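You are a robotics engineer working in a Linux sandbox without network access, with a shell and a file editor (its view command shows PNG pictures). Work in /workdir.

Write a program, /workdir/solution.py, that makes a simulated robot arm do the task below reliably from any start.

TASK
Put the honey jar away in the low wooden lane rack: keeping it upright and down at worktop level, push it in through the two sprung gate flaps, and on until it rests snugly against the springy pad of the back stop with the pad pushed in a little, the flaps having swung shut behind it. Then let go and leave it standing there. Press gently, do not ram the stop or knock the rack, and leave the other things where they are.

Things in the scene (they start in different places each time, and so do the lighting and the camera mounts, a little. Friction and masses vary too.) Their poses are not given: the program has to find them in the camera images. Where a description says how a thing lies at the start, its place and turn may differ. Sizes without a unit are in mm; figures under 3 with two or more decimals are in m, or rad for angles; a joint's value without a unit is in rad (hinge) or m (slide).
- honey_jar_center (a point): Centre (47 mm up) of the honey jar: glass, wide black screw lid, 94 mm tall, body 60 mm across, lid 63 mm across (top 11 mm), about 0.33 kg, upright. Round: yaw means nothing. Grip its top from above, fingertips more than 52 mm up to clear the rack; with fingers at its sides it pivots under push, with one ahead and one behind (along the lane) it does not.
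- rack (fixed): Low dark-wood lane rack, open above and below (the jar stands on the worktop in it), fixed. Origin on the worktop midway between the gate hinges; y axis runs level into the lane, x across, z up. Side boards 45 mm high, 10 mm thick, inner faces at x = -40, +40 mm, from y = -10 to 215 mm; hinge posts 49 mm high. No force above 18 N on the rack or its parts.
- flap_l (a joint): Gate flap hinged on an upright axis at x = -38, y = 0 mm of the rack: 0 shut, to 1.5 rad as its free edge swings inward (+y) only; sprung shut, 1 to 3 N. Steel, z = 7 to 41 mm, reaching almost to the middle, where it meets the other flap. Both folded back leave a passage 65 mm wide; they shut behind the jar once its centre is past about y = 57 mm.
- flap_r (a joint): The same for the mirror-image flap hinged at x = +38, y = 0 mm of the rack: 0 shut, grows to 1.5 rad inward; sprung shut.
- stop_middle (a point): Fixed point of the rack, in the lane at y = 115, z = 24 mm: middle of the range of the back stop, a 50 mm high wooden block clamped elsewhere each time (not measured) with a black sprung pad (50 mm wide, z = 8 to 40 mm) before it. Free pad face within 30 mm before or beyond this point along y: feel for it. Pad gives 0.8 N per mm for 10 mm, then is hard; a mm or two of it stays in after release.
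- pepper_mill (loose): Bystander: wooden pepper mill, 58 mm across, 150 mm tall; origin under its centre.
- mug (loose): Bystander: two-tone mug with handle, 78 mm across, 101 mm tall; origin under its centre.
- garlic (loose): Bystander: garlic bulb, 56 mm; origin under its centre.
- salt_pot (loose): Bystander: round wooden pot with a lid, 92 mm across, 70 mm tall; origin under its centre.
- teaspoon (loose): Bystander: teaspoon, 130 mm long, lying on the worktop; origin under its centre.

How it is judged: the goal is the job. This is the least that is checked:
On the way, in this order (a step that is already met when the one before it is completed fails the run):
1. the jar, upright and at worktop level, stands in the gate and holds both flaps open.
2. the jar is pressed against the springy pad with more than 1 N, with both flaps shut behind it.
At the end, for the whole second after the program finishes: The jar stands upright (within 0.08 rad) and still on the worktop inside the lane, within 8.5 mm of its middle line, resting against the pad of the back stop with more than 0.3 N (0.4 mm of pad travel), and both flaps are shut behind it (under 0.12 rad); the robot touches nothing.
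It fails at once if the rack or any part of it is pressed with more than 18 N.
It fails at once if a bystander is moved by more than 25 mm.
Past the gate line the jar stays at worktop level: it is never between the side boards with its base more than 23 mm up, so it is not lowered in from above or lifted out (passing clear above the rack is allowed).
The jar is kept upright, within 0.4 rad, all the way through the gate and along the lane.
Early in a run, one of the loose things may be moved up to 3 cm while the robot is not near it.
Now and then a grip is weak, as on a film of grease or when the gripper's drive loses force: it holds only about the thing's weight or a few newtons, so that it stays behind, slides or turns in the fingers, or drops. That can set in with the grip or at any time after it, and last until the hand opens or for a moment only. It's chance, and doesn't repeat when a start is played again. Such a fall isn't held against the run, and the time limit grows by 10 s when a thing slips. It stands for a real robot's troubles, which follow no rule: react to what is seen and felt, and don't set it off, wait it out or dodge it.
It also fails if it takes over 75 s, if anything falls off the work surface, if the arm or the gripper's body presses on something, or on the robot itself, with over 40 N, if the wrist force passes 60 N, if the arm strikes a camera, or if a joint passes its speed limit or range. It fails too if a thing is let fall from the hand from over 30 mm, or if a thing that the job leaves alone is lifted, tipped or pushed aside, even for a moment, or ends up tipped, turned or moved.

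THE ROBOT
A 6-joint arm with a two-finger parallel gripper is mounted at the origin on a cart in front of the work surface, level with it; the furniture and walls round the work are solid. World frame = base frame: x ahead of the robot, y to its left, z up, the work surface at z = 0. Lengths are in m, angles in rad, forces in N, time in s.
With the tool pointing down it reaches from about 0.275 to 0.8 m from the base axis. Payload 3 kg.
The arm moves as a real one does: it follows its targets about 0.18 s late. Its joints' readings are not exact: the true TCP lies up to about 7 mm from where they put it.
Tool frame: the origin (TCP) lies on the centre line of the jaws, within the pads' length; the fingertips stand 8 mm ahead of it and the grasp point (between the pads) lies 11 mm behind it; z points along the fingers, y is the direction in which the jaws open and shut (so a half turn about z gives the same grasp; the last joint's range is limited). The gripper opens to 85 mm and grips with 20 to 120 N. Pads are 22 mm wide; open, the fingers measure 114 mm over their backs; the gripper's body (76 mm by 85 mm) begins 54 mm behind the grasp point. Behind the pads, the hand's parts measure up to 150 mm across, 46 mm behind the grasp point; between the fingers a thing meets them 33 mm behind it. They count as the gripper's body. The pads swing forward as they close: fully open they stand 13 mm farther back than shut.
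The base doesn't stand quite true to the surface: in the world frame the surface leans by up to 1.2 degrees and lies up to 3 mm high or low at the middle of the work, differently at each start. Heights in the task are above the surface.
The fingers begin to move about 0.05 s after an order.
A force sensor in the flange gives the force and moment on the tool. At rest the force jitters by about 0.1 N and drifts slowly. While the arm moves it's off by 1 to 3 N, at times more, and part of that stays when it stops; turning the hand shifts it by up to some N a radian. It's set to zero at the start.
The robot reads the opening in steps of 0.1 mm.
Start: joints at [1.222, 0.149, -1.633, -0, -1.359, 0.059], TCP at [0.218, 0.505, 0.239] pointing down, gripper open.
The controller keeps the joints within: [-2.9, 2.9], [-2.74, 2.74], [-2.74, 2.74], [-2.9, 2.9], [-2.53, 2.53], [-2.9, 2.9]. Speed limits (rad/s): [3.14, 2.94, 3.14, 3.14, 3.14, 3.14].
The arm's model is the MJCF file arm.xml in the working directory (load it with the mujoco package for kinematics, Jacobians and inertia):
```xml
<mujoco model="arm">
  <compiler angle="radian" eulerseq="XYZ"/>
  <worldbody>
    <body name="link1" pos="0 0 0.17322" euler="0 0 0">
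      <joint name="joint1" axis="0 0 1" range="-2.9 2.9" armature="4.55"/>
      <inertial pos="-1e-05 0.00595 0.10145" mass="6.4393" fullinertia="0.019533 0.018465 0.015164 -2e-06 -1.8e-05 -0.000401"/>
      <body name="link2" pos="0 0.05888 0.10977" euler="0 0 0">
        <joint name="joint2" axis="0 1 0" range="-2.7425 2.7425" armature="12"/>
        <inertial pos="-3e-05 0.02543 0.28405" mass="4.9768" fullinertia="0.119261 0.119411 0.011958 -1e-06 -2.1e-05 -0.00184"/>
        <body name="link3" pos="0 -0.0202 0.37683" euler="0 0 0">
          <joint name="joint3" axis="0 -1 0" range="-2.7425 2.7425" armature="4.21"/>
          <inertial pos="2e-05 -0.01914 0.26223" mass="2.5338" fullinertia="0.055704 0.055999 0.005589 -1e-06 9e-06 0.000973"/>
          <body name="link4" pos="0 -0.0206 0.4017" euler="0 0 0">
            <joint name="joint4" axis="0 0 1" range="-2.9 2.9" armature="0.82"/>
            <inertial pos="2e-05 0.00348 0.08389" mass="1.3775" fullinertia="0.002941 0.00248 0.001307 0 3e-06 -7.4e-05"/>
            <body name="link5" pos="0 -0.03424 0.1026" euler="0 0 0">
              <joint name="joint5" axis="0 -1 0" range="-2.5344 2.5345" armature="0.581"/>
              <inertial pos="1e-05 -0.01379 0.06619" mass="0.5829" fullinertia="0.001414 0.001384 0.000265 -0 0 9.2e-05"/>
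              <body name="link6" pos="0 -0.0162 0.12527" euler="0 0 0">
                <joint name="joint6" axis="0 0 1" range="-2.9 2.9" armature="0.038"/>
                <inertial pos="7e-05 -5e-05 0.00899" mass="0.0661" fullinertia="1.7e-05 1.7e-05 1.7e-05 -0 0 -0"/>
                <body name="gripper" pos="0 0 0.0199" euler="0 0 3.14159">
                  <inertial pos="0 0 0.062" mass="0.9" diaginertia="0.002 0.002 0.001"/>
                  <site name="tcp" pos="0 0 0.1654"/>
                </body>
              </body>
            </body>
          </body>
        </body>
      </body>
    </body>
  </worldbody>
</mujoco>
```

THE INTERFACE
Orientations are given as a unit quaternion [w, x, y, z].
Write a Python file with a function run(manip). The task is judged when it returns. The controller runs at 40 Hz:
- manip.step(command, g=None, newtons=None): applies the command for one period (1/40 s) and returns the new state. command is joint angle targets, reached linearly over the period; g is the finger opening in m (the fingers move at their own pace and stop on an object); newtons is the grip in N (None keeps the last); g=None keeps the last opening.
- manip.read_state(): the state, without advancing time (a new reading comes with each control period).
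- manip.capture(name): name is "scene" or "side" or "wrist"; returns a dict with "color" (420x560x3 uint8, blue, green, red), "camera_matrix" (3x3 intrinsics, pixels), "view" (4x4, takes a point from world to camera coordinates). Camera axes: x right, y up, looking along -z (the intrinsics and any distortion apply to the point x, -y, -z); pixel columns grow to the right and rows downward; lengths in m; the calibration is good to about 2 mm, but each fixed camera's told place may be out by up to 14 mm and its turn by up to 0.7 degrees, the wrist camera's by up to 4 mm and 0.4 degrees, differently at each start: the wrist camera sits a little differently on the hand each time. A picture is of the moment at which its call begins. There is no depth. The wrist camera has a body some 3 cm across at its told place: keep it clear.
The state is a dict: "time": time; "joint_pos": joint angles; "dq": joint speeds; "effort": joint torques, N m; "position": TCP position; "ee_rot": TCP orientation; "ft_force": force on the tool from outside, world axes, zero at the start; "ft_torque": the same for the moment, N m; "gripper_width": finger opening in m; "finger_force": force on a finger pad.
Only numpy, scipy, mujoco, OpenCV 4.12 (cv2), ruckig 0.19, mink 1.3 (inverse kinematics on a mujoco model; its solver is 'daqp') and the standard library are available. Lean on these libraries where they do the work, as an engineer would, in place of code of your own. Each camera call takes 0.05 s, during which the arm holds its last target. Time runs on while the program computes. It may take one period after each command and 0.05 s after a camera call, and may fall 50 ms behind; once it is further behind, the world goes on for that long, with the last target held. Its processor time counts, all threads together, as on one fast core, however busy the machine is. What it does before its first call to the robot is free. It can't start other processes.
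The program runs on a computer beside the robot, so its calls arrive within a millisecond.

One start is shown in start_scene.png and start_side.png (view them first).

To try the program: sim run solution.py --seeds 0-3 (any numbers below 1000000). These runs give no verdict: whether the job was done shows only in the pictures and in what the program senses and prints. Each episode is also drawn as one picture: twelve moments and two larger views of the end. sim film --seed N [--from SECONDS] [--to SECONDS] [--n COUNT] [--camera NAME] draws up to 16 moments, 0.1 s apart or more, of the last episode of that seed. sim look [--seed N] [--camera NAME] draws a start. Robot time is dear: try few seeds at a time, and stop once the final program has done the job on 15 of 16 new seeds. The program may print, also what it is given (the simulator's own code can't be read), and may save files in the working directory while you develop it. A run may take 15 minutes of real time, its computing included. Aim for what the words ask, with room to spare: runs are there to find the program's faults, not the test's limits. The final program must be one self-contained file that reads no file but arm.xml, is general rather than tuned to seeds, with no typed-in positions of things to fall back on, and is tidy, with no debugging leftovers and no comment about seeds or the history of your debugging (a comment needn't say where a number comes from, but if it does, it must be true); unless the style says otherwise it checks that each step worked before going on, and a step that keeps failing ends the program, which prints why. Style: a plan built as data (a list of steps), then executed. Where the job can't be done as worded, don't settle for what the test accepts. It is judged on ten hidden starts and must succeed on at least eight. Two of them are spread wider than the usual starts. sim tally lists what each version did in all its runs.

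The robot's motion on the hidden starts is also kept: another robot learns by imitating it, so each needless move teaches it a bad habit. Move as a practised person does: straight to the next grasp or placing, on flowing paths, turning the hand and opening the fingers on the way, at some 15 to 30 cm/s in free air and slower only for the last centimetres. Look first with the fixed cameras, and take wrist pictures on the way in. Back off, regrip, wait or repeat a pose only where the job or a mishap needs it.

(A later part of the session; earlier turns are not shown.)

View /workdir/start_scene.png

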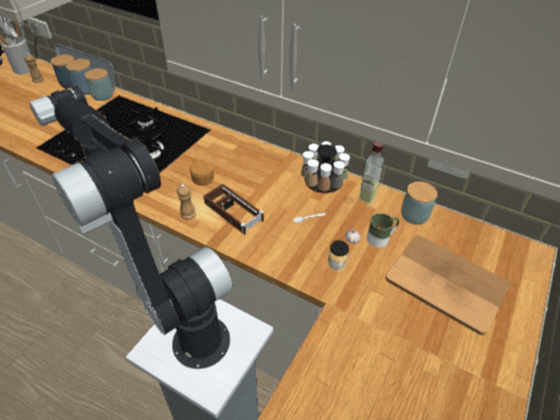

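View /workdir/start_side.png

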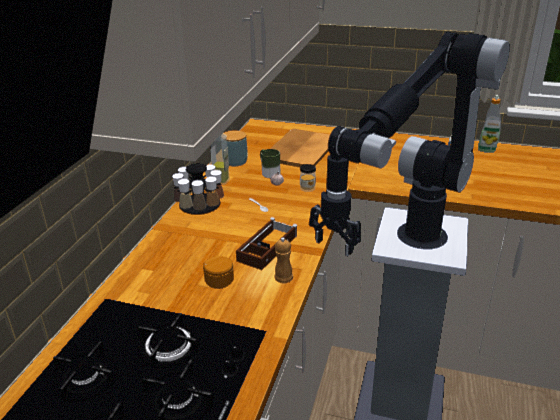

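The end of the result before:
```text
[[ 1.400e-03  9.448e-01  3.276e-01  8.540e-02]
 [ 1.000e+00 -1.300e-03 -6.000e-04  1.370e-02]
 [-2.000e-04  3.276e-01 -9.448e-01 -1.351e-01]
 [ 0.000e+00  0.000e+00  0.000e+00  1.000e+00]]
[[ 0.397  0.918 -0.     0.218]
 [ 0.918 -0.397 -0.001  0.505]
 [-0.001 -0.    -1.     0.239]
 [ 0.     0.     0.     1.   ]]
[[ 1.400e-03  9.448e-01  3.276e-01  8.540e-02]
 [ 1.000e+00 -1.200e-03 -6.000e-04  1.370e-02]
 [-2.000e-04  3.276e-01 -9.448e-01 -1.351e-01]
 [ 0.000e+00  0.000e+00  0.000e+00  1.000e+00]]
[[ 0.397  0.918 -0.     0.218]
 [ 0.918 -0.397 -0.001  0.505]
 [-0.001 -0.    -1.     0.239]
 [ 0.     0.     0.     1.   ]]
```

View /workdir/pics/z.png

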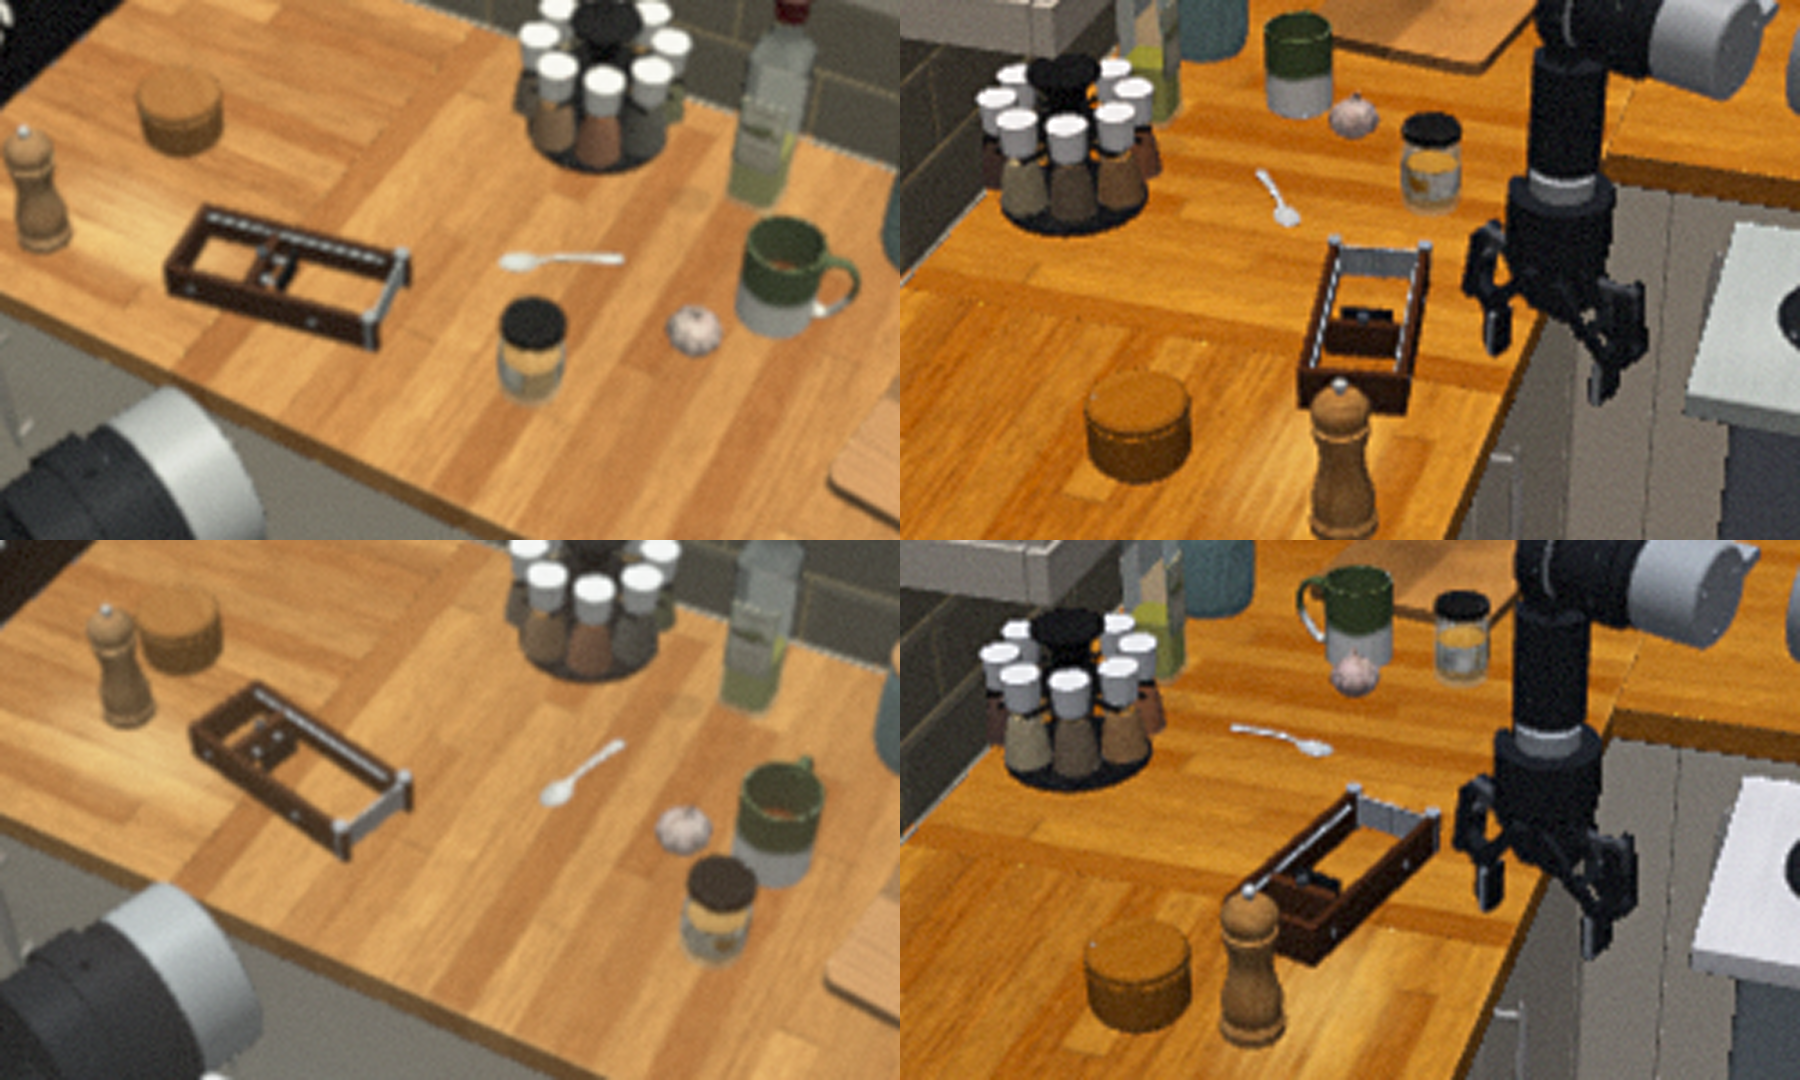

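```bash
cd /workdir; cat > dev/top.py <<'E'
import pickle,cv2,numpy as np,glob
def proj(c,P):
    p=(P@c["view"][:3,:3].T+c["view"][:3,3])*[1,-1,-1];p=p@c["camera_matrix"].T;return p[...,:2]/p[...,2:]
rows=[]
for f in sorted(glob.glob("data/start*")):
    d=pickle.load(open(f,"rb"));r=[]
    X,Y=np.meshgrid(np.arange(.95,.2,-.0015),np.arange(.65,-.65,-.0015),indexing="ij")
    for n in("scene","side"):
        uv=proj(d[n],np.stack([X,Y,0*X],-1)).astype(np.float32)
        im=cv2.remap(d[n]["color"],uv[...,0],uv[...,1],cv2.INTER_CUBIC)
        for x in np.arange(.3,.95,.1):
            for y in np.arange(-.6,.65,.1):
                cv2.circle(im,(int((.65-y)/.0015),int((.95-x)/.0015)),4 if abs(y)<.01 or abs(x-.5)<.01 else 2,(255,0,0),-1)
        r.append(im)
    rows.append(np.hstack(r))
cv2.imwrite("pics/z.png",np.vstack(rows))
E
python dev/top.py; for s in $(seq 4 19); do sim look --seed $s >/dev/null; done; python - <<'E'
import cv2,numpy as np
ims=[cv2.resize(cv2.imread(f"/workdir/pics/look_{i}.png")[130:300,140:440],None,fx=1.5,fy=1.5) for i in range(5,21)]
cv2.imwrite("/workdir/pics/y.png",np.vstack([np.hstack(ims[i:i+4]) for i in range(0,16,4)]))
E
```

View /workdir/pics/z.png

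View /workdir/pics/y.png

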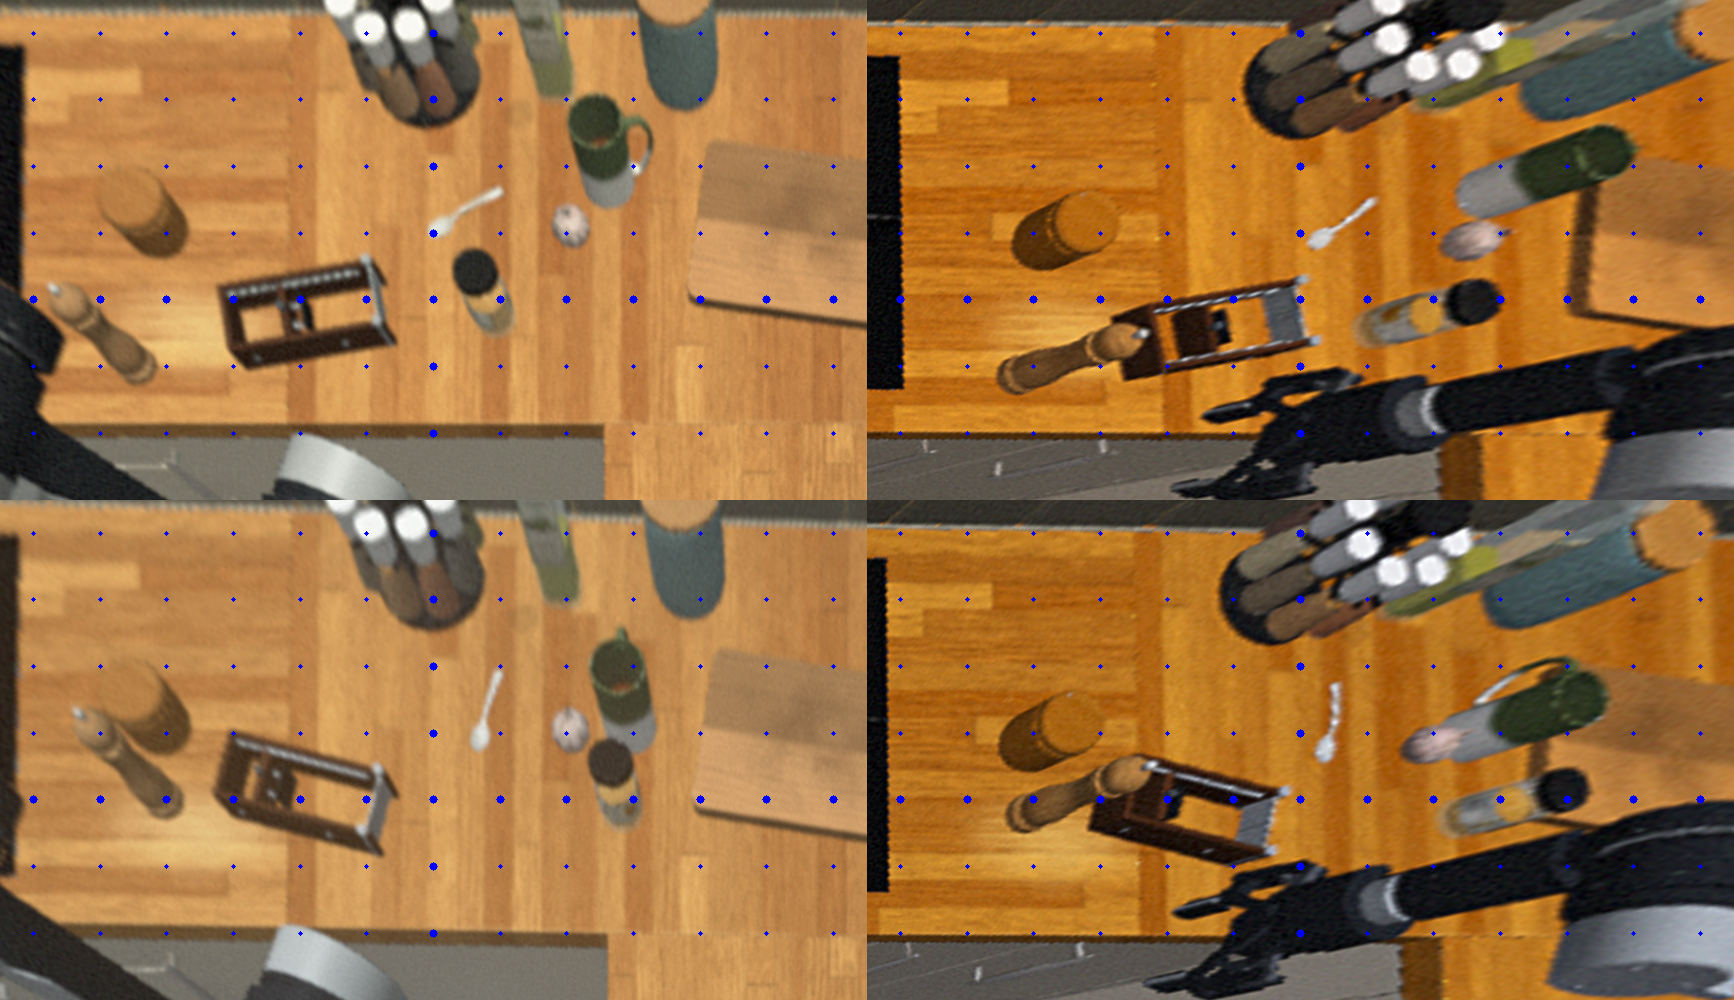

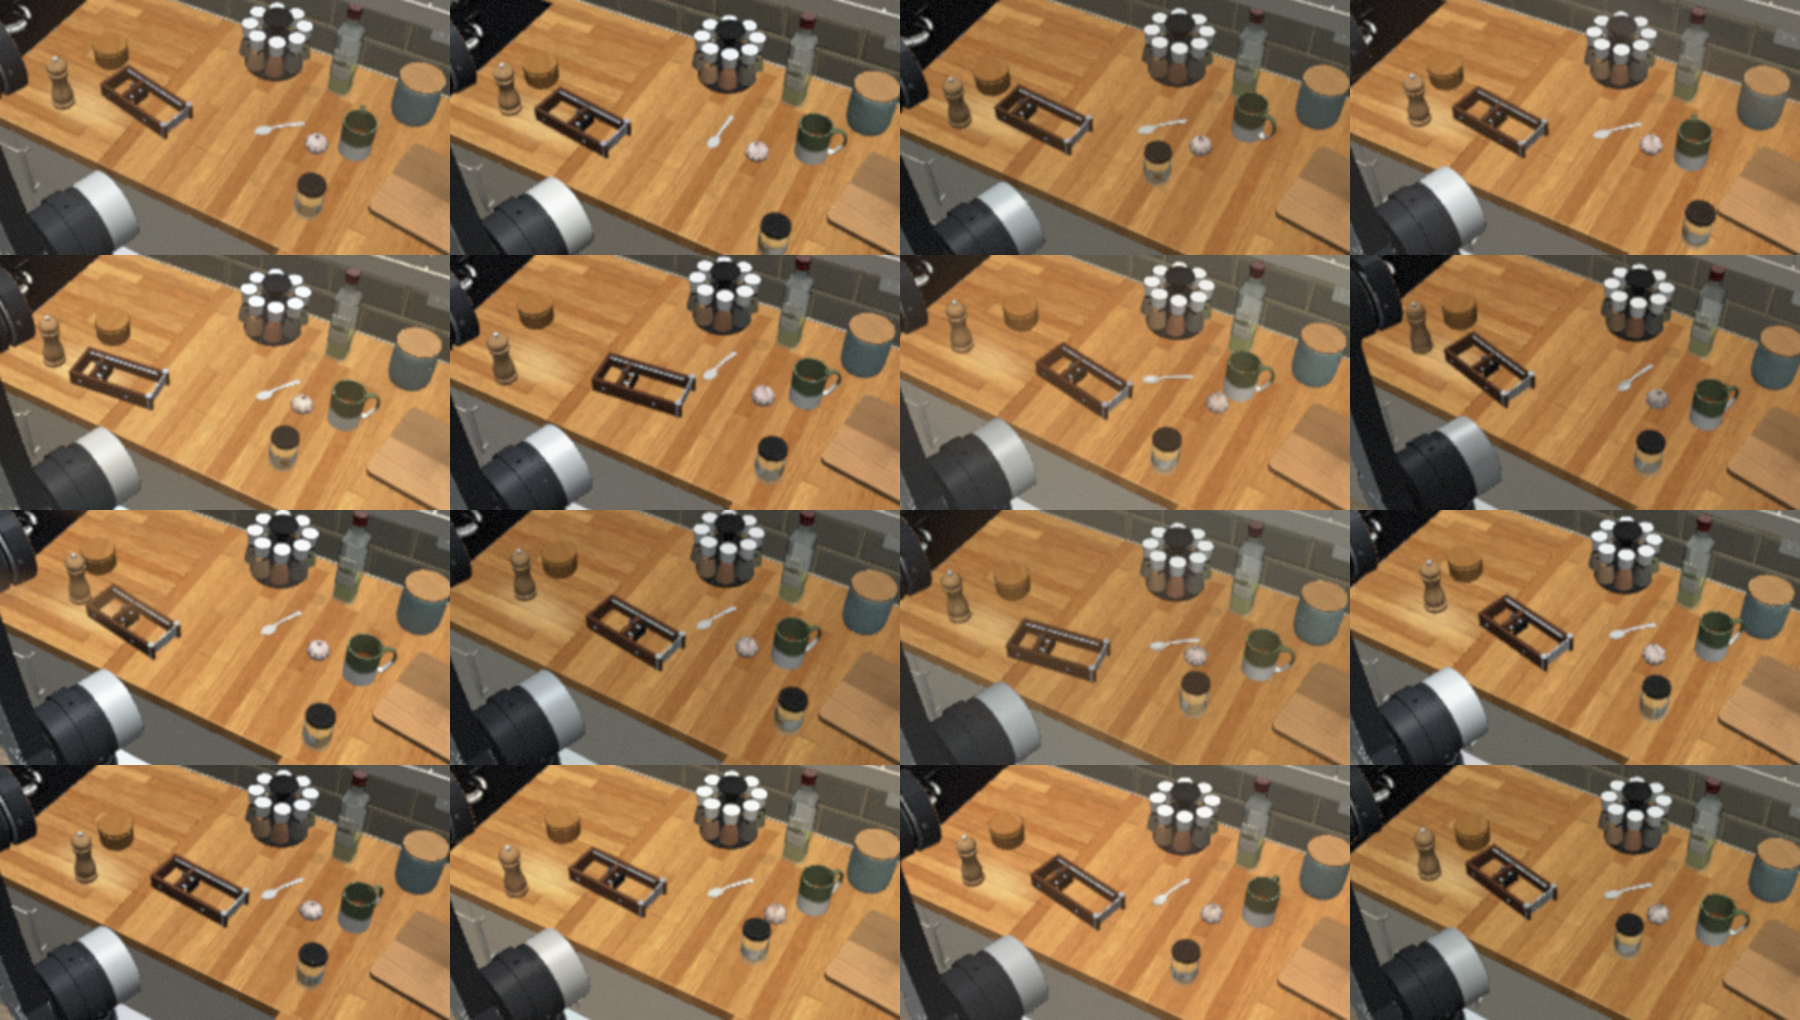

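```bash
cd /workdir; cat > dev/fly.py <<'E'
import pickle, numpy as np, mujoco, mink, time
from ruckig import *
from scipy.spatial.transform import Rotation as R
m=mujoco.MjModel.from_xml_path("arm.xml");cfg=mink.Configuration(m)
task=mink.FrameTask("tcp","site",1.,.3,lm_damping=1e-6)
def ik(p):
    c,s=np.cos(p[3]),np.sin(p[3])
    Rm=np.array([[c,s,0],[s,-c,0],[0,0,-1]])
    task.set_target(mink.SE3.from_rotation_and_translation(mink.SO3.from_matrix(Rm),np.array(p[:3])))
    for _ in range(2): cfg.integrate_inplace(mink.solve_ik(cfg,[task],1.,"daqp",1e-9),1.)
    return cfg.q.copy()
def run(manip):
    s=manip.read_state();cfg.update(s["joint_pos"]);log=[];pics=[]
    Rm=R.from_quat(s["ee_rot"],scalar_first=True).as_matrix()
    otg=Ruckig(4,.025);i=InputParameter(4);o=OutputParameter(4)
    i.current_position=[*s["position"],np.arctan2(Rm[1,0],Rm[0,0])]
    i.max_velocity=[.25,.25,.2,1.2];i.max_acceleration=[.8,.8,.8,4];i.max_jerk=[5,5,5,30]
    def cap(tag):
        st=manip.read_state();c=manip.capture("wrist");c["state"]=st;c["tag"]=tag;pics.append(c)
    for k,t in enumerate([[.47,.25,.22,.17],[.475,-.09,.2,.17],[.475,-.09,.125,.17],[.485,.03,.125,.17],[.5,.16,.09,.17]]):
        i.target_position=t;n=0
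        while True:
            r=otg.update(i,o);o.pass_to_input(i);t0=time.process_time();q=ik(o.new_position);dt=time.process_time()-t0
            s=manip.step(q);log.append((np.array(o.new_position),s,dt));n+=1
            if k in(0,1) and n%12==0: cap("mv")
            if r==Result.Finished:break
        for _ in range(20): log.append((np.array(o.new_position),manip.step(q),0))
        cap("still")
    for _ in range(25): log.append((np.array(o.new_position),manip.step(q,.063),0))
    cap("still")
    pickle.dump((log,pics),open("data/fly.pkl","wb"))
E
sim run dev/fly.py --seeds 1; python - <<'E'
import pickle,cv2,numpy as np
log,pics=pickle.load(open("/workdir/data/fly.pkl","rb"))
np.set_printoptions(precision=4,suppress=True,linewidth=200)
for c,s,dt in log[::6]: print(round(s["time"],3),c,s["position"]-c[:3],s["ft_force"].round(2),s["ft_torque"].round(3),round(s["gripper_width"],4),round(dt*1e3,1))
ims=[p["color"] for p in pics][1:];print(len(ims))
while len(ims)%4: ims.append(ims[0]*0)
cv2.imwrite("/workdir/pics/z.png",np.vstack([np.hstack(ims[i:i+4]) for i in range(0,len(ims),4)]))
E
```

View /workdir/pics/z.png

```text
seed 1: ran (11.4 s)
  peaks (forces smoothed over 0.04 s; joint_speed as a share of its limit): {'wrist_N': 1.17, 'joint_speed': 0.21}
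seed 1 drawn, picture: /workdir/pics/film_3_1.png
1 run
0.025 [0.218  0.5047 0.2387 1.1629] [-0.  0.  0.] [ 0.13 -0.01 -0.21] [0.003 0.002 0.008] 0.0854 1.8
0.175 [0.2225 0.5002 0.2371 1.1366] [-0.0045  0.0045  0.0017] [ 0.05 -0.09 -0.21] [-0.009  0.     0.   ] 0.0854 0.0
0.375 [0.2429 0.4798 0.2351 1.0327] [-0.0173  0.0179  0.0014] [-1.52  0.2  -0.68] [ 0.02   0.016 -0.001] 0.0854 0.0
0.525 [0.2774 0.445  0.233  0.9022] [-0.035   0.0353  0.0017] [-1.72  2.18  0.62] [0.058 0.052 0.003] 0.0854 0.0
0.725 [0.3143 0.4075 0.231  0.7716] [-0.03    0.031   0.0016] [-0.88 -1.   -2.5 ] [-0.032 -0.052  0.006] 0.0854 0.0
0.875 [0.3512 0.37   0.229  0.6409] [-0.0387  0.0399  0.0025] [-2.62 -0.06 -0.01] [0.04  0.048 0.002] 0.0854 0.0
1.075 [0.3882 0.3325 0.227  0.5103] [-0.0301  0.0316  0.0021] [-2.95 -0.47  0.57] [-0.063 -0.042  0.011] 0.0854 0.0
1.225 [0.425  0.2952 0.2249 0.3797] [-0.0389  0.0397  0.0035] [-4.19  0.14  0.14] [0.033 0.029 0.005] 0.0854 0.0
1.425 [0.4553 0.2647 0.2229 0.2521] [-0.0276  0.0237  0.0026] [-0.8  -0.47 -0.81] [-0.065 -0.035 -0.005] 0.0854 0.0
1.575 [0.4687 0.2513 0.2209 0.1779] [-0.0187  0.0143  0.0029] [-4.16  0.25 -1.02] [-0.037  0.011 -0.019] 0.0854 0.0
1.775 [0.47 0.25 0.22 0.17] [-0.0037  0.0011  0.0013] [-4.69 -0.4  -0.12] [-0.019  0.004 -0.018] 0.0854 0.0
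1.925 [0.47 0.25 0.22 0.17] [-0.0012 -0.0001  0.0001] [-4.52 -0.67  0.22] [ 0.     0.028 -0.024] 0.0854 0.0
2.075 [0.47 0.25 0.22 0.17] [-0.0006  0.0002  0.0001] [-4.52 -0.47  0.07] [-0.005  0.022 -0.004] 0.0854 0.0
2.225 [0.47 0.25 0.22 0.17] [-0.0004  0.0003  0.    ] [-4.39 -0.34  0.2 ] [ 0.005  0.021 -0.016] 0.0854 0.0
2.425 [0.4703 0.2484 0.2191 0.17  ] [-0.0006  0.002   0.0009] [-4.64 -0.24 -0.15] [ 0.01   0.042 -0.008] 0.0854 0.0
2.575 [0.4707 0.2339 0.2174 0.17  ] [0.0007 0.0146 0.0026] [-4.77  0.51 -0.19] [ 0.02   0.044 -0.032] 0.0854 0.0
2.775 [0.4711 0.2027 0.2157 0.17  ] [0.0011 0.0294 0.0001] [-4.84  0.51  0.65] [ 0.039  0.025 -0.003] 0.0854 0.0
2.925 [0.4715 0.1653 0.2139 0.17  ] [0.0003 0.0406 0.0009] [-5.01  0.08  0.39] [ 0.036  0.032 -0.017] 0.0854 0.0
3.125 [0.472  0.1278 0.2122 0.17  ] [0.0003 0.0358 0.0015] [-4.33 -0.38  0.65] [ 0.005  0.022 -0.002] 0.0854 0.0
3.275 [0.4724 0.0903 0.2105 0.17  ] [0.0005 0.0419 0.0017] [-3.6   0.46 -0.77] [ 0.     0.013 -0.003] 0.0854 0.0
3.475 [0.4728 0.0528 0.2087 0.17  ] [0.0003 0.0359 0.0016] [-3.94  0.29 -0.02] [ 0.025  0.027 -0.006] 0.0854 0.0
3.625 [0.4732 0.0153 0.207  0.17  ] [0.0004 0.0419 0.0019] [-4.   -0.25 -1.41] [ 0.023  0.022 -0.001] 0.0854 0.0
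3.825 [ 0.4736 -0.0222  0.2053  0.17  ] [0.0003 0.036  0.0017] [-4.13 -0.1  -0.57] [0.025 0.034 0.001] 0.0854 0.0
3.975 [ 0.4741 -0.0584  0.2036  0.17  ] [0.0003 0.0407 0.003 ] [-5.41  0.44 -1.65] [0.008 0.035 0.009] 0.0854 0.0
4.175 [ 0.4745 -0.0826  0.2018  0.17  ] [-0.0025  0.0237  0.0026] [-4.16 -0.43  0.31] [-0.018  0.011  0.002] 0.0854 0.0
4.325 [ 0.4749 -0.0898  0.2002  0.17  ] [-0.0032  0.0109  0.0019] [-4.44 -0.73 -0.  ] [-0.045  0.021 -0.005] 0.0854 0.0
4.525 [ 0.475 -0.09   0.2    0.17 ] [-0.001   0.0007  0.0002] [-3.8  -0.29 -0.04] [-0.014  0.042 -0.024] 0.0854 0.0
4.675 [ 0.475 -0.09   0.2    0.17 ] [-0.0005  0.0003 -0.0001] [-4.54 -0.54 -0.12] [-0.003  0.035 -0.003] 0.0854 0.0
4.825 [ 0.475 -0.09   0.2    0.17 ] [-0.0002  0.0002  0.    ] [-4.39 -0.03 -0.02] [ 0.002  0.01  -0.01 ] 0.0854 0.0
5.025 [ 0.475 -0.09   0.2    0.17 ] [-0.      0.0002 -0.    ] [-4.57 -0.28  0.16] [ 0.003  0.023 -0.016] 0.0854 0.0
5.175 [ 0.475  -0.09    0.1955  0.17  ] [0.0001 0.0002 0.0044] [-4.67 -0.31  0.29] [ 0.012  0.025 -0.019] 0.0854 0.0
5.325 [ 0.475  -0.09    0.1757  0.17  ] [ 0.0029 -0.0001  0.0224] [-5.01 -0.56  1.53] [ 0.     0.023 -0.014] 0.0854 0.0
5.475 [ 0.475 -0.09   0.148  0.17 ] [ 0.0035 -0.0002  0.0326] [-4.43 -0.58  0.53] [ 0.01   0.011 -0.023] 0.0854 0.8
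5.625 [ 0.475  -0.09    0.1289  0.17  ] [ 0.0022 -0.0001  0.0246] [-4.88 -0.03  0.11] [-0.007  0.023 -0.014] 0.0854 0.0
5.775 [ 0.475 -0.09   0.125  0.17 ] [0.0013 0.     0.0083] [-4.51 -0.04 -0.52] [0.001 0.024 0.   ] 0.0854 0.0
5.925 [ 0.475 -0.09   0.125  0.17 ] [0.0005 0.0001 0.0014] [-4.72 -0.17 -0.22] [ 0.017  0.006 -0.014] 0.0854 0.0
6.075 [ 0.475 -0.09   0.125  0.17 ] [0.0006 0.0001 0.0008] [-4.46 -0.24  0.6 ] [ 0.025  0.014 -0.018] 0.0854 0.0
6.225 [ 0.475 -0.09   0.125  0.17 ] [ 0.0003 -0.0004  0.0005] [-4.49 -0.17  0.32] [-0.005  0.011 -0.015] 0.0854 0.0
6.425 [ 0.4753 -0.0896  0.125   0.17  ] [-0.0002 -0.0007  0.0003] [-4.46 -0.17  0.41] [-0.002  0.035 -0.023] 0.0854 0.0
6.575 [ 0.4771 -0.0807  0.125   0.17  ] [-0.0021 -0.0096  0.    ] [-4.86 -0.08  0.56] [ 0.007  0.022 -0.015] 0.0854 0.0
6.725 [ 0.4788 -0.0545  0.125   0.17  ] [-0.0029 -0.0297 -0.0005] [-4.78 -2.62  0.52] [-0.065  0.04  -0.023] 0.0854 0.0
6.875 [ 0.4806 -0.0179  0.125   0.17  ] [-0.0024 -0.0418 -0.0018] [-3.59 -1.41  0.16] [-0.047  0.012 -0.025] 0.0854 0.0
7.025 [0.4823 0.0135 0.125  0.17  ] [-0.0028 -0.0391 -0.0032] [-4.71 -0.87  0.08] [ 0.007  0.011 -0.031] 0.0854 0.0
7.175 [0.4841 0.0283 0.125  0.17  ] [-0.0039 -0.0226 -0.0031] [-5.02  0.3  -0.36] [ 0.041  0.013 -0.024] 0.0854 0.0
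7.325 [0.485 0.03  0.125 0.17 ] [-0.0048 -0.0068 -0.003 ] [-4.94 -0.84  0.11] [ 0.032  0.05  -0.027] 0.0854 0.0
7.475 [0.485 0.03  0.125 0.17 ] [-0.0018 -0.0015 -0.0014] [-4.54 -0.62  0.38] [-0.006  0.025 -0.02 ] 0.0854 0.0
7.625 [0.485 0.03  0.125 0.17 ] [-0.0006 -0.0007 -0.0006] [-4.6  -0.53 -0.27] [-0.003  0.034 -0.023] 0.0854 0.0
7.775 [0.485 0.03  0.125 0.17 ] [-0.0002 -0.0004 -0.0003] [-4.37 -0.76  0.06] [-0.009  0.027 -0.013] 0.0854 0.0
7.975 [0.4857 0.0308 0.1242 0.17  ] [-0.0007 -0.0009  0.0007] [-4.25 -0.88 -0.03] [-0.004  0.033 -0.014] 0.0854 0.0
8.125 [0.4883 0.0424 0.1182 0.17  ] [-0.0029 -0.0112  0.0058] [-4.17 -1.25  0.38] [-0.033  0.025 -0.033] 0.0854 0.0
8.275 [0.4909 0.0713 0.1117 0.17  ] [-0.0027 -0.0294  0.0073] [-5.03 -1.6   0.39] [-0.057  0.022 -0.02 ] 0.0854 0.0
8.425 [0.4934 0.1084 0.1052 0.17  ] [-0.0027 -0.0405  0.0073] [-4.18 -1.44  0.29] [-0.04   0.02  -0.029] 0.0854 0.0
8.575 [0.496  0.1411 0.0987 0.17  ] [-0.0025 -0.0381  0.0074] [-3.64 -0.47 -0.65] [ 0.007  0.019 -0.038] 0.0854 0.0
8.725 [0.4986 0.1576 0.0922 0.17  ] [-0.0027 -0.0221  0.0073] [-4.15 -0.41 -0.41] [ 0.031  0.037 -0.03 ] 0.0854 0.0
8.875 [0.5  0.16 0.09 0.17] [-0.0019 -0.0056  0.003 ] [-4.49 -0.53  0.06] [ 0.037  0.019 -0.038] 0.0854 0.0
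9.025 [0.5  0.16 0.09 0.17] [-0.0007 -0.0008 -0.0001] [-4.3  -0.9  -0.32] [ 0.017  0.016 -0.03 ] 0.0854 0.0
9.175 [0.5  0.16 0.09 0.17] [-0.0002 -0.0004  0.    ] [-4.18 -1.03  0.18] [-0.006  0.015 -0.01 ] 0.0854 0.0
9.325 [0.5  0.16 0.09 0.17] [ 0.     -0.0003  0.0001] [-4.56 -0.81  0.22] [ 0.008  0.024 -0.022] 0.0854 0.0
9.525 [0.5  0.16 0.09 0.17] [ 0.0001 -0.0003  0.0002] [-4.53 -1.01  0.05] [ 0.014  0.026 -0.037] 0.0799 0.0
9.675 [0.5  0.16 0.09 0.17] [ 0.0001 -0.0002  0.0002] [-4.28 -0.66  0.11] [-0.003  0.027 -0.007] 0.0631 0.0
9.825 [0.5  0.16 0.09 0.17] [ 0.0001 -0.0002  0.0002] [-4.55 -0.84  0.09] [-0.006  0.022 -0.019] 0.063 0.0
9.975 [0.5  0.16 0.09 0.17] [0.0001 0.     0.0002] [-4.42 -0.8  -0.06] [-0.003  0.021 -0.032] 0.063 0.0
16
```

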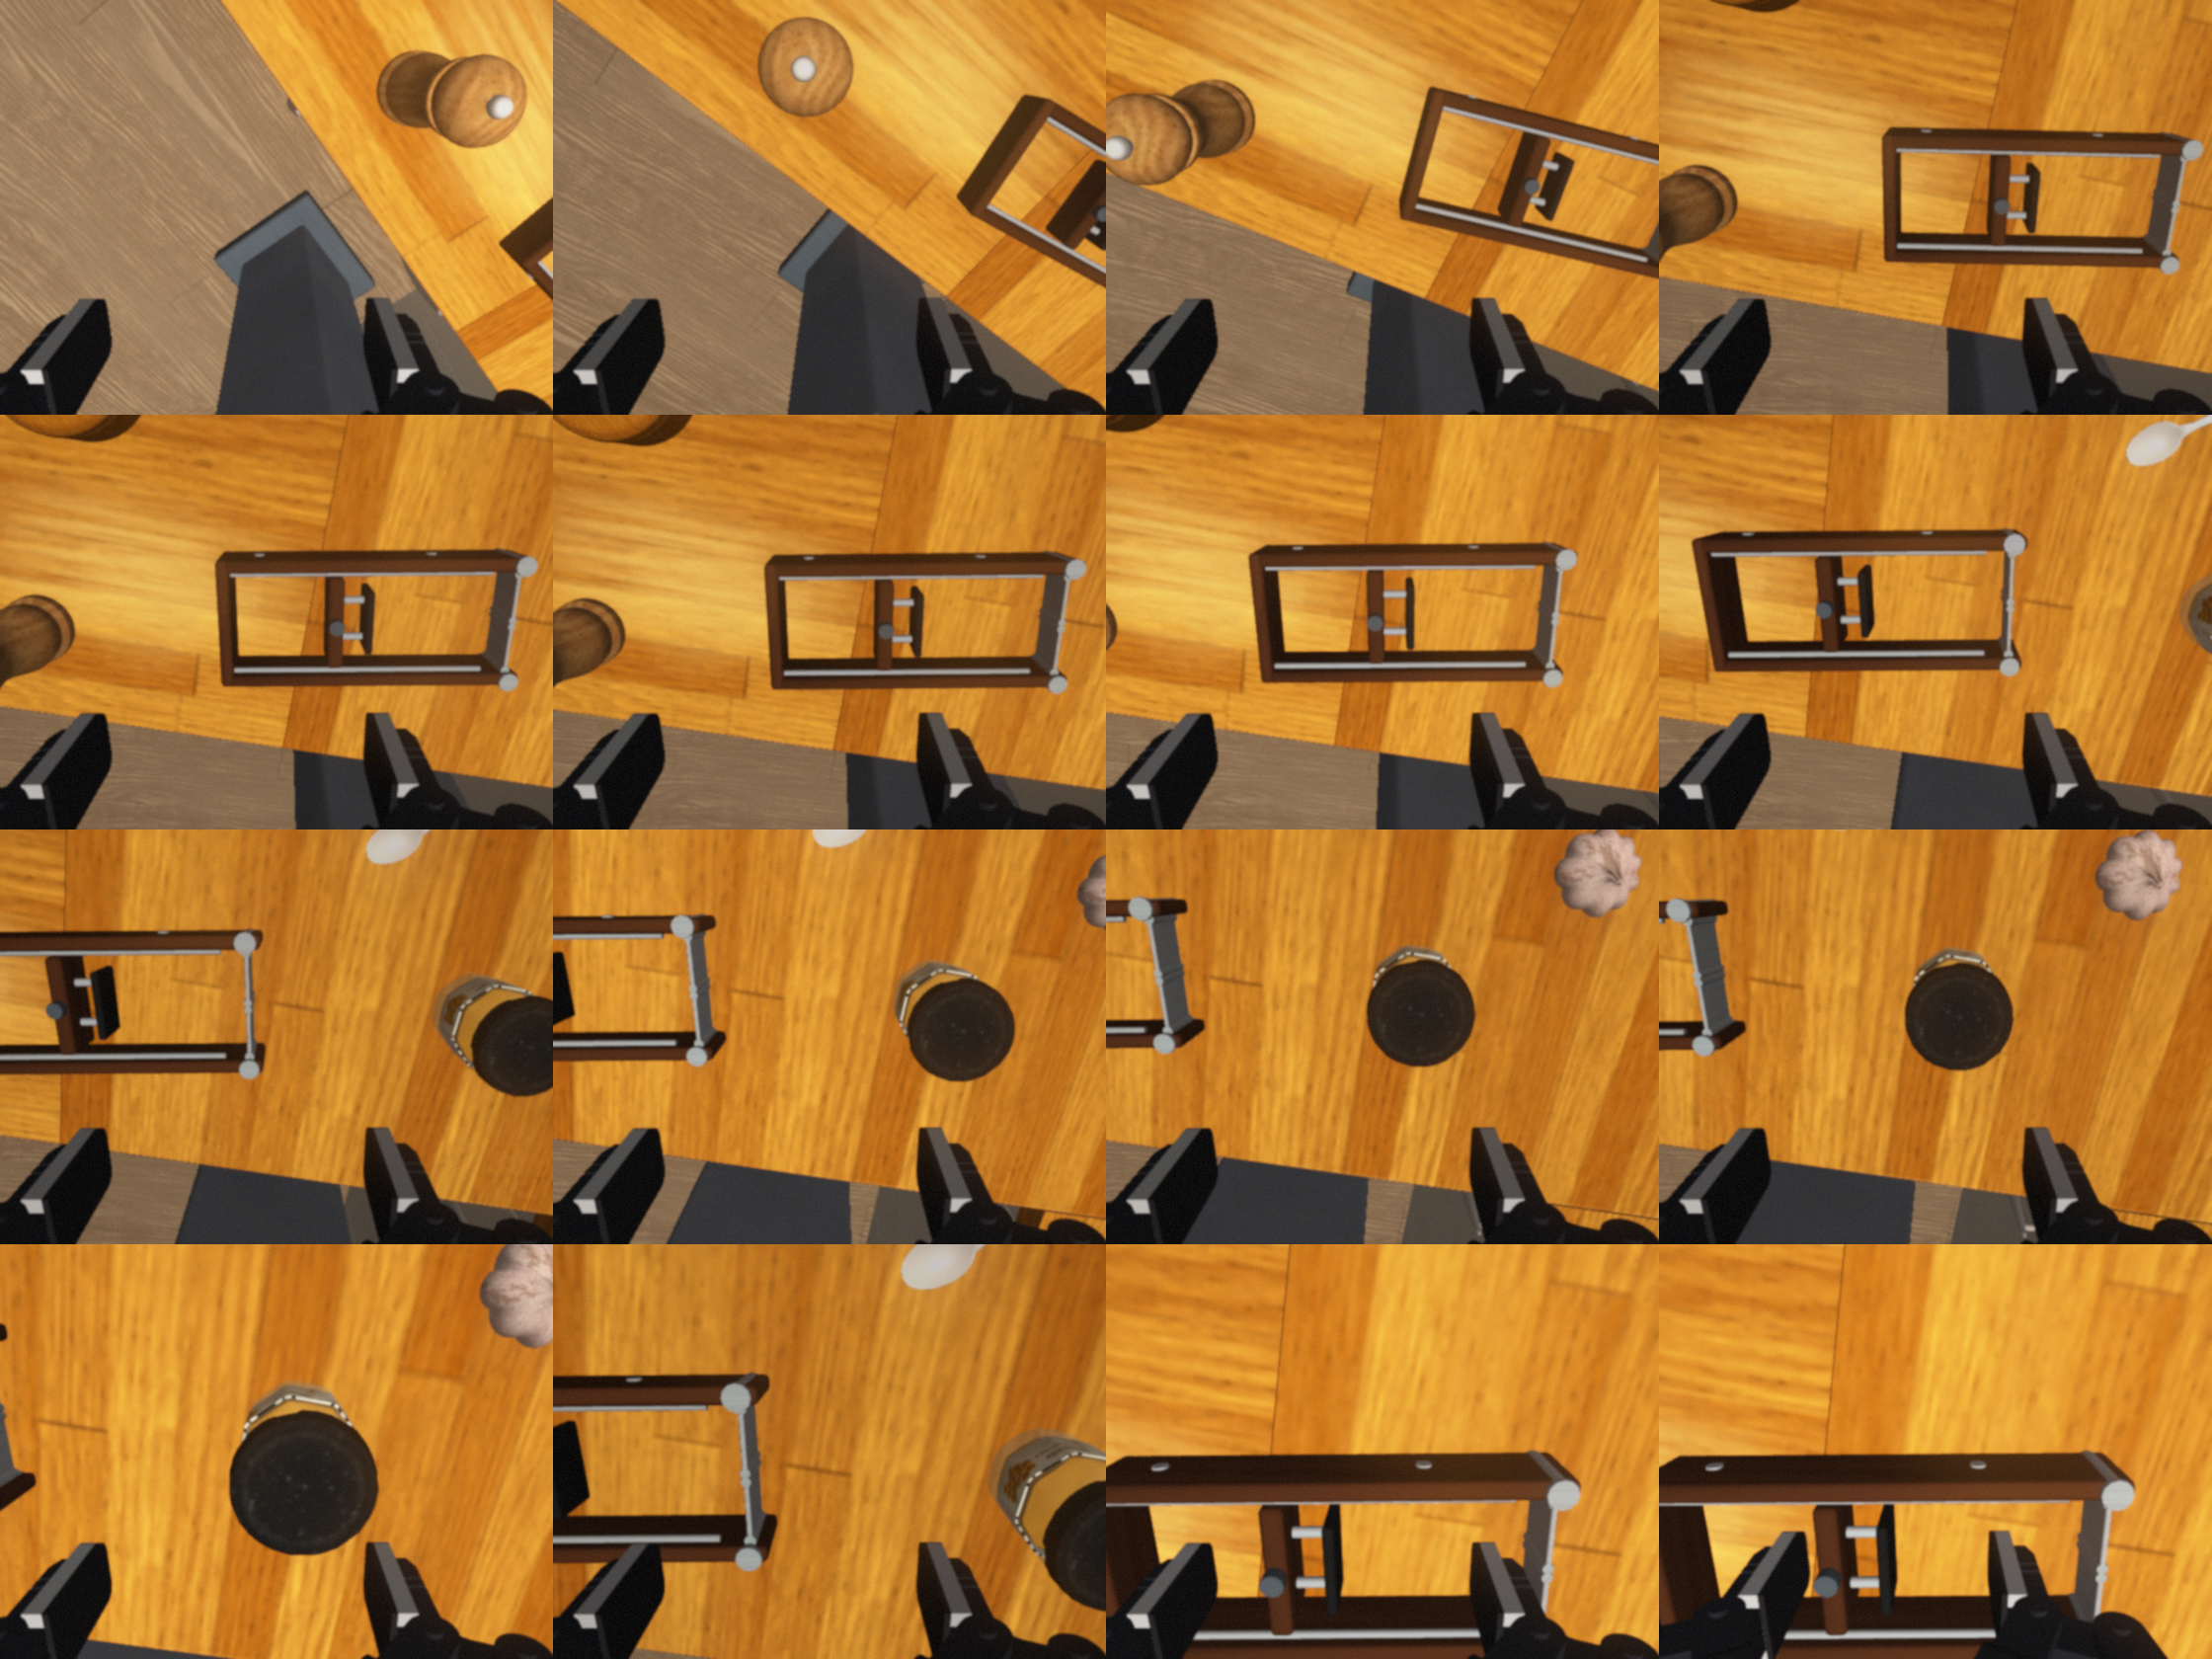

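```bash
cd /workdir; cat > dev/fit.py <<'E'
import pickle,cv2,numpy as np
from scipy.optimize import least_squares
from scipy.spatial.transform import Rotation as R
np.set_printoptions(precision=4,suppress=True,linewidth=200)
log,pics=pickle.load(open("/workdir/data/fly.pkl","rb"))
def proj(c,P):
    p=(P@c["view"][:3,:3].T+c["view"][:3,3])*[1,-1,-1];p=p@c["camera_matrix"].T;return p[...,:2]/p[...,2:]
def back(c,uv,z):
    T=np.linalg.inv(c["view"]);d=T[:3,:3]@((np.linalg.inv(c["camera_matrix"])@[*uv,1])*[1,-1,-1]);return T[:3,3]+d*(z-T[2,3])/d[2]
for k,c in enumerate(pics):
    hsv=cv2.cvtColor(c["color"],cv2.COLOR_BGR2HSV)
    m=((hsv[...,1]<60)&(hsv[...,2]>120)).astype(np.uint8)
    m=cv2.morphologyEx(m,cv2.MORPH_OPEN,cv2.getStructuringElement(cv2.MORPH_ELLIPSE,(13,13)))
    n,l,st,ce=cv2.connectedComponentsWithStats(m)
    s=c["state"];T=np.eye(4);T[:3,:3]=R.from_quat(s["ee_rot"],scalar_first=True).as_matrix();T[:3,3]=s["position"]
    print(k,c["tag"],(np.linalg.inv(T)@np.linalg.inv(c["view"]))[:3,3],[ (back(c,ce[i],.049)[:2],int(st[i,4])) for i in range(1,n) if st[i,4]<1000])
cv2.imwrite("pics/z.png",np.vstack([np.hstack([cv2.resize(pics[k]["color"][80:330],None,fx=1.8,fy=1.8,interpolation=cv2.INTER_CUBIC) for k in ks]) for ks in ((7,8),(9,14),(15,13))]))
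E
python dev/fit.py
```

View /workdir/pics/z.png

```text
0 mv [ 0.0854  0.0137 -0.1351] [(array([-0.0494,  0.4163]), 201)]
1 mv [ 0.0854  0.0137 -0.1351] [(array([0.4287, 0.396 ]), 372), (array([-0.0092,  0.4268]), 201)]
2 mv [ 0.0854  0.0137 -0.1351] [(array([0.3902, 0.4357]), 426), (array([0.07  , 0.4251]), 192)]
3 mv [ 0.0854  0.0137 -0.1351] [(array([0.3545, 0.4787]), 445), (array([0.1654, 0.4159]), 187)]
4 mv [ 0.0854  0.0137 -0.1351] [(array([0.518 , 0.0741]), 298), (array([0.43  , 0.0569]), 219), (array([0.25 , 0.413]), 182)]
5 still [ 0.0854  0.0137 -0.1351] [(array([0.5181, 0.074 ]), 291), (array([0.4301, 0.057 ]), 220), (array([0.2642, 0.4143]), 175)]
6 mv [ 0.0854  0.0137 -0.1351] [(array([0.5181, 0.0739]), 298), (array([0.4298, 0.057 ]), 234), (array([0.268 , 0.4122]), 187)]
7 mv [ 0.0854  0.0137 -0.1351] [(array([0.5177, 0.0736]), 331), (array([0.4296, 0.0569]), 242), (array([0.2715, 0.3614]), 187)]
8 mv [ 0.0854  0.0137 -0.1351] [(array([0.5168, 0.0726]), 374), (array([0.429 , 0.0563]), 269), (array([0.2755, 0.286 ]), 187)]
9 mv [ 0.0854  0.0137 -0.1351] [(array([0.5161, 0.0718]), 383), (array([0.4278, 0.0562]), 273), (array([0.2792, 0.2094]), 166)]
10 mv [ 0.0854  0.0137 -0.1351] [(array([ 0.5845, -0.0173]), 677), (array([0.5154, 0.0712]), 408), (array([0.4272, 0.0559]), 301), (array([0.2832, 0.1329]), 187)]
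11 mv [ 0.0854  0.0137 -0.1351] [(array([0.5149, 0.0707]), 419), (array([0.4265, 0.056 ]), 318), (array([0.285 , 0.0735]), 186)]
12 still [ 0.0854  0.0137 -0.1351] [(array([0.5148, 0.0706]), 426), (array([0.4263, 0.0558]), 319), (array([0.289 , 0.0636]), 187)]
13 still [ 0.0854  0.0137 -0.1351] [(array([ 0.5758, -0.2007]), 121), (array([0.3606, 0.0235]), 201)]
14 still [ 0.0854  0.0137 -0.1351] [(array([0.5159, 0.0714]), 682), (array([0.4274, 0.0558]), 449), (array([0.3703, 0.1431]), 171)]
15 still [ 0.0854  0.0137 -0.1351] [(array([0.5176, 0.0732]), 795), (array([0.4188, 0.2549]), 201)]
16 still [ 0.0854  0.0137 -0.1351] [(array([0.5176, 0.0732]), 800), (array([0.4347, 0.2278]), 143)]
```

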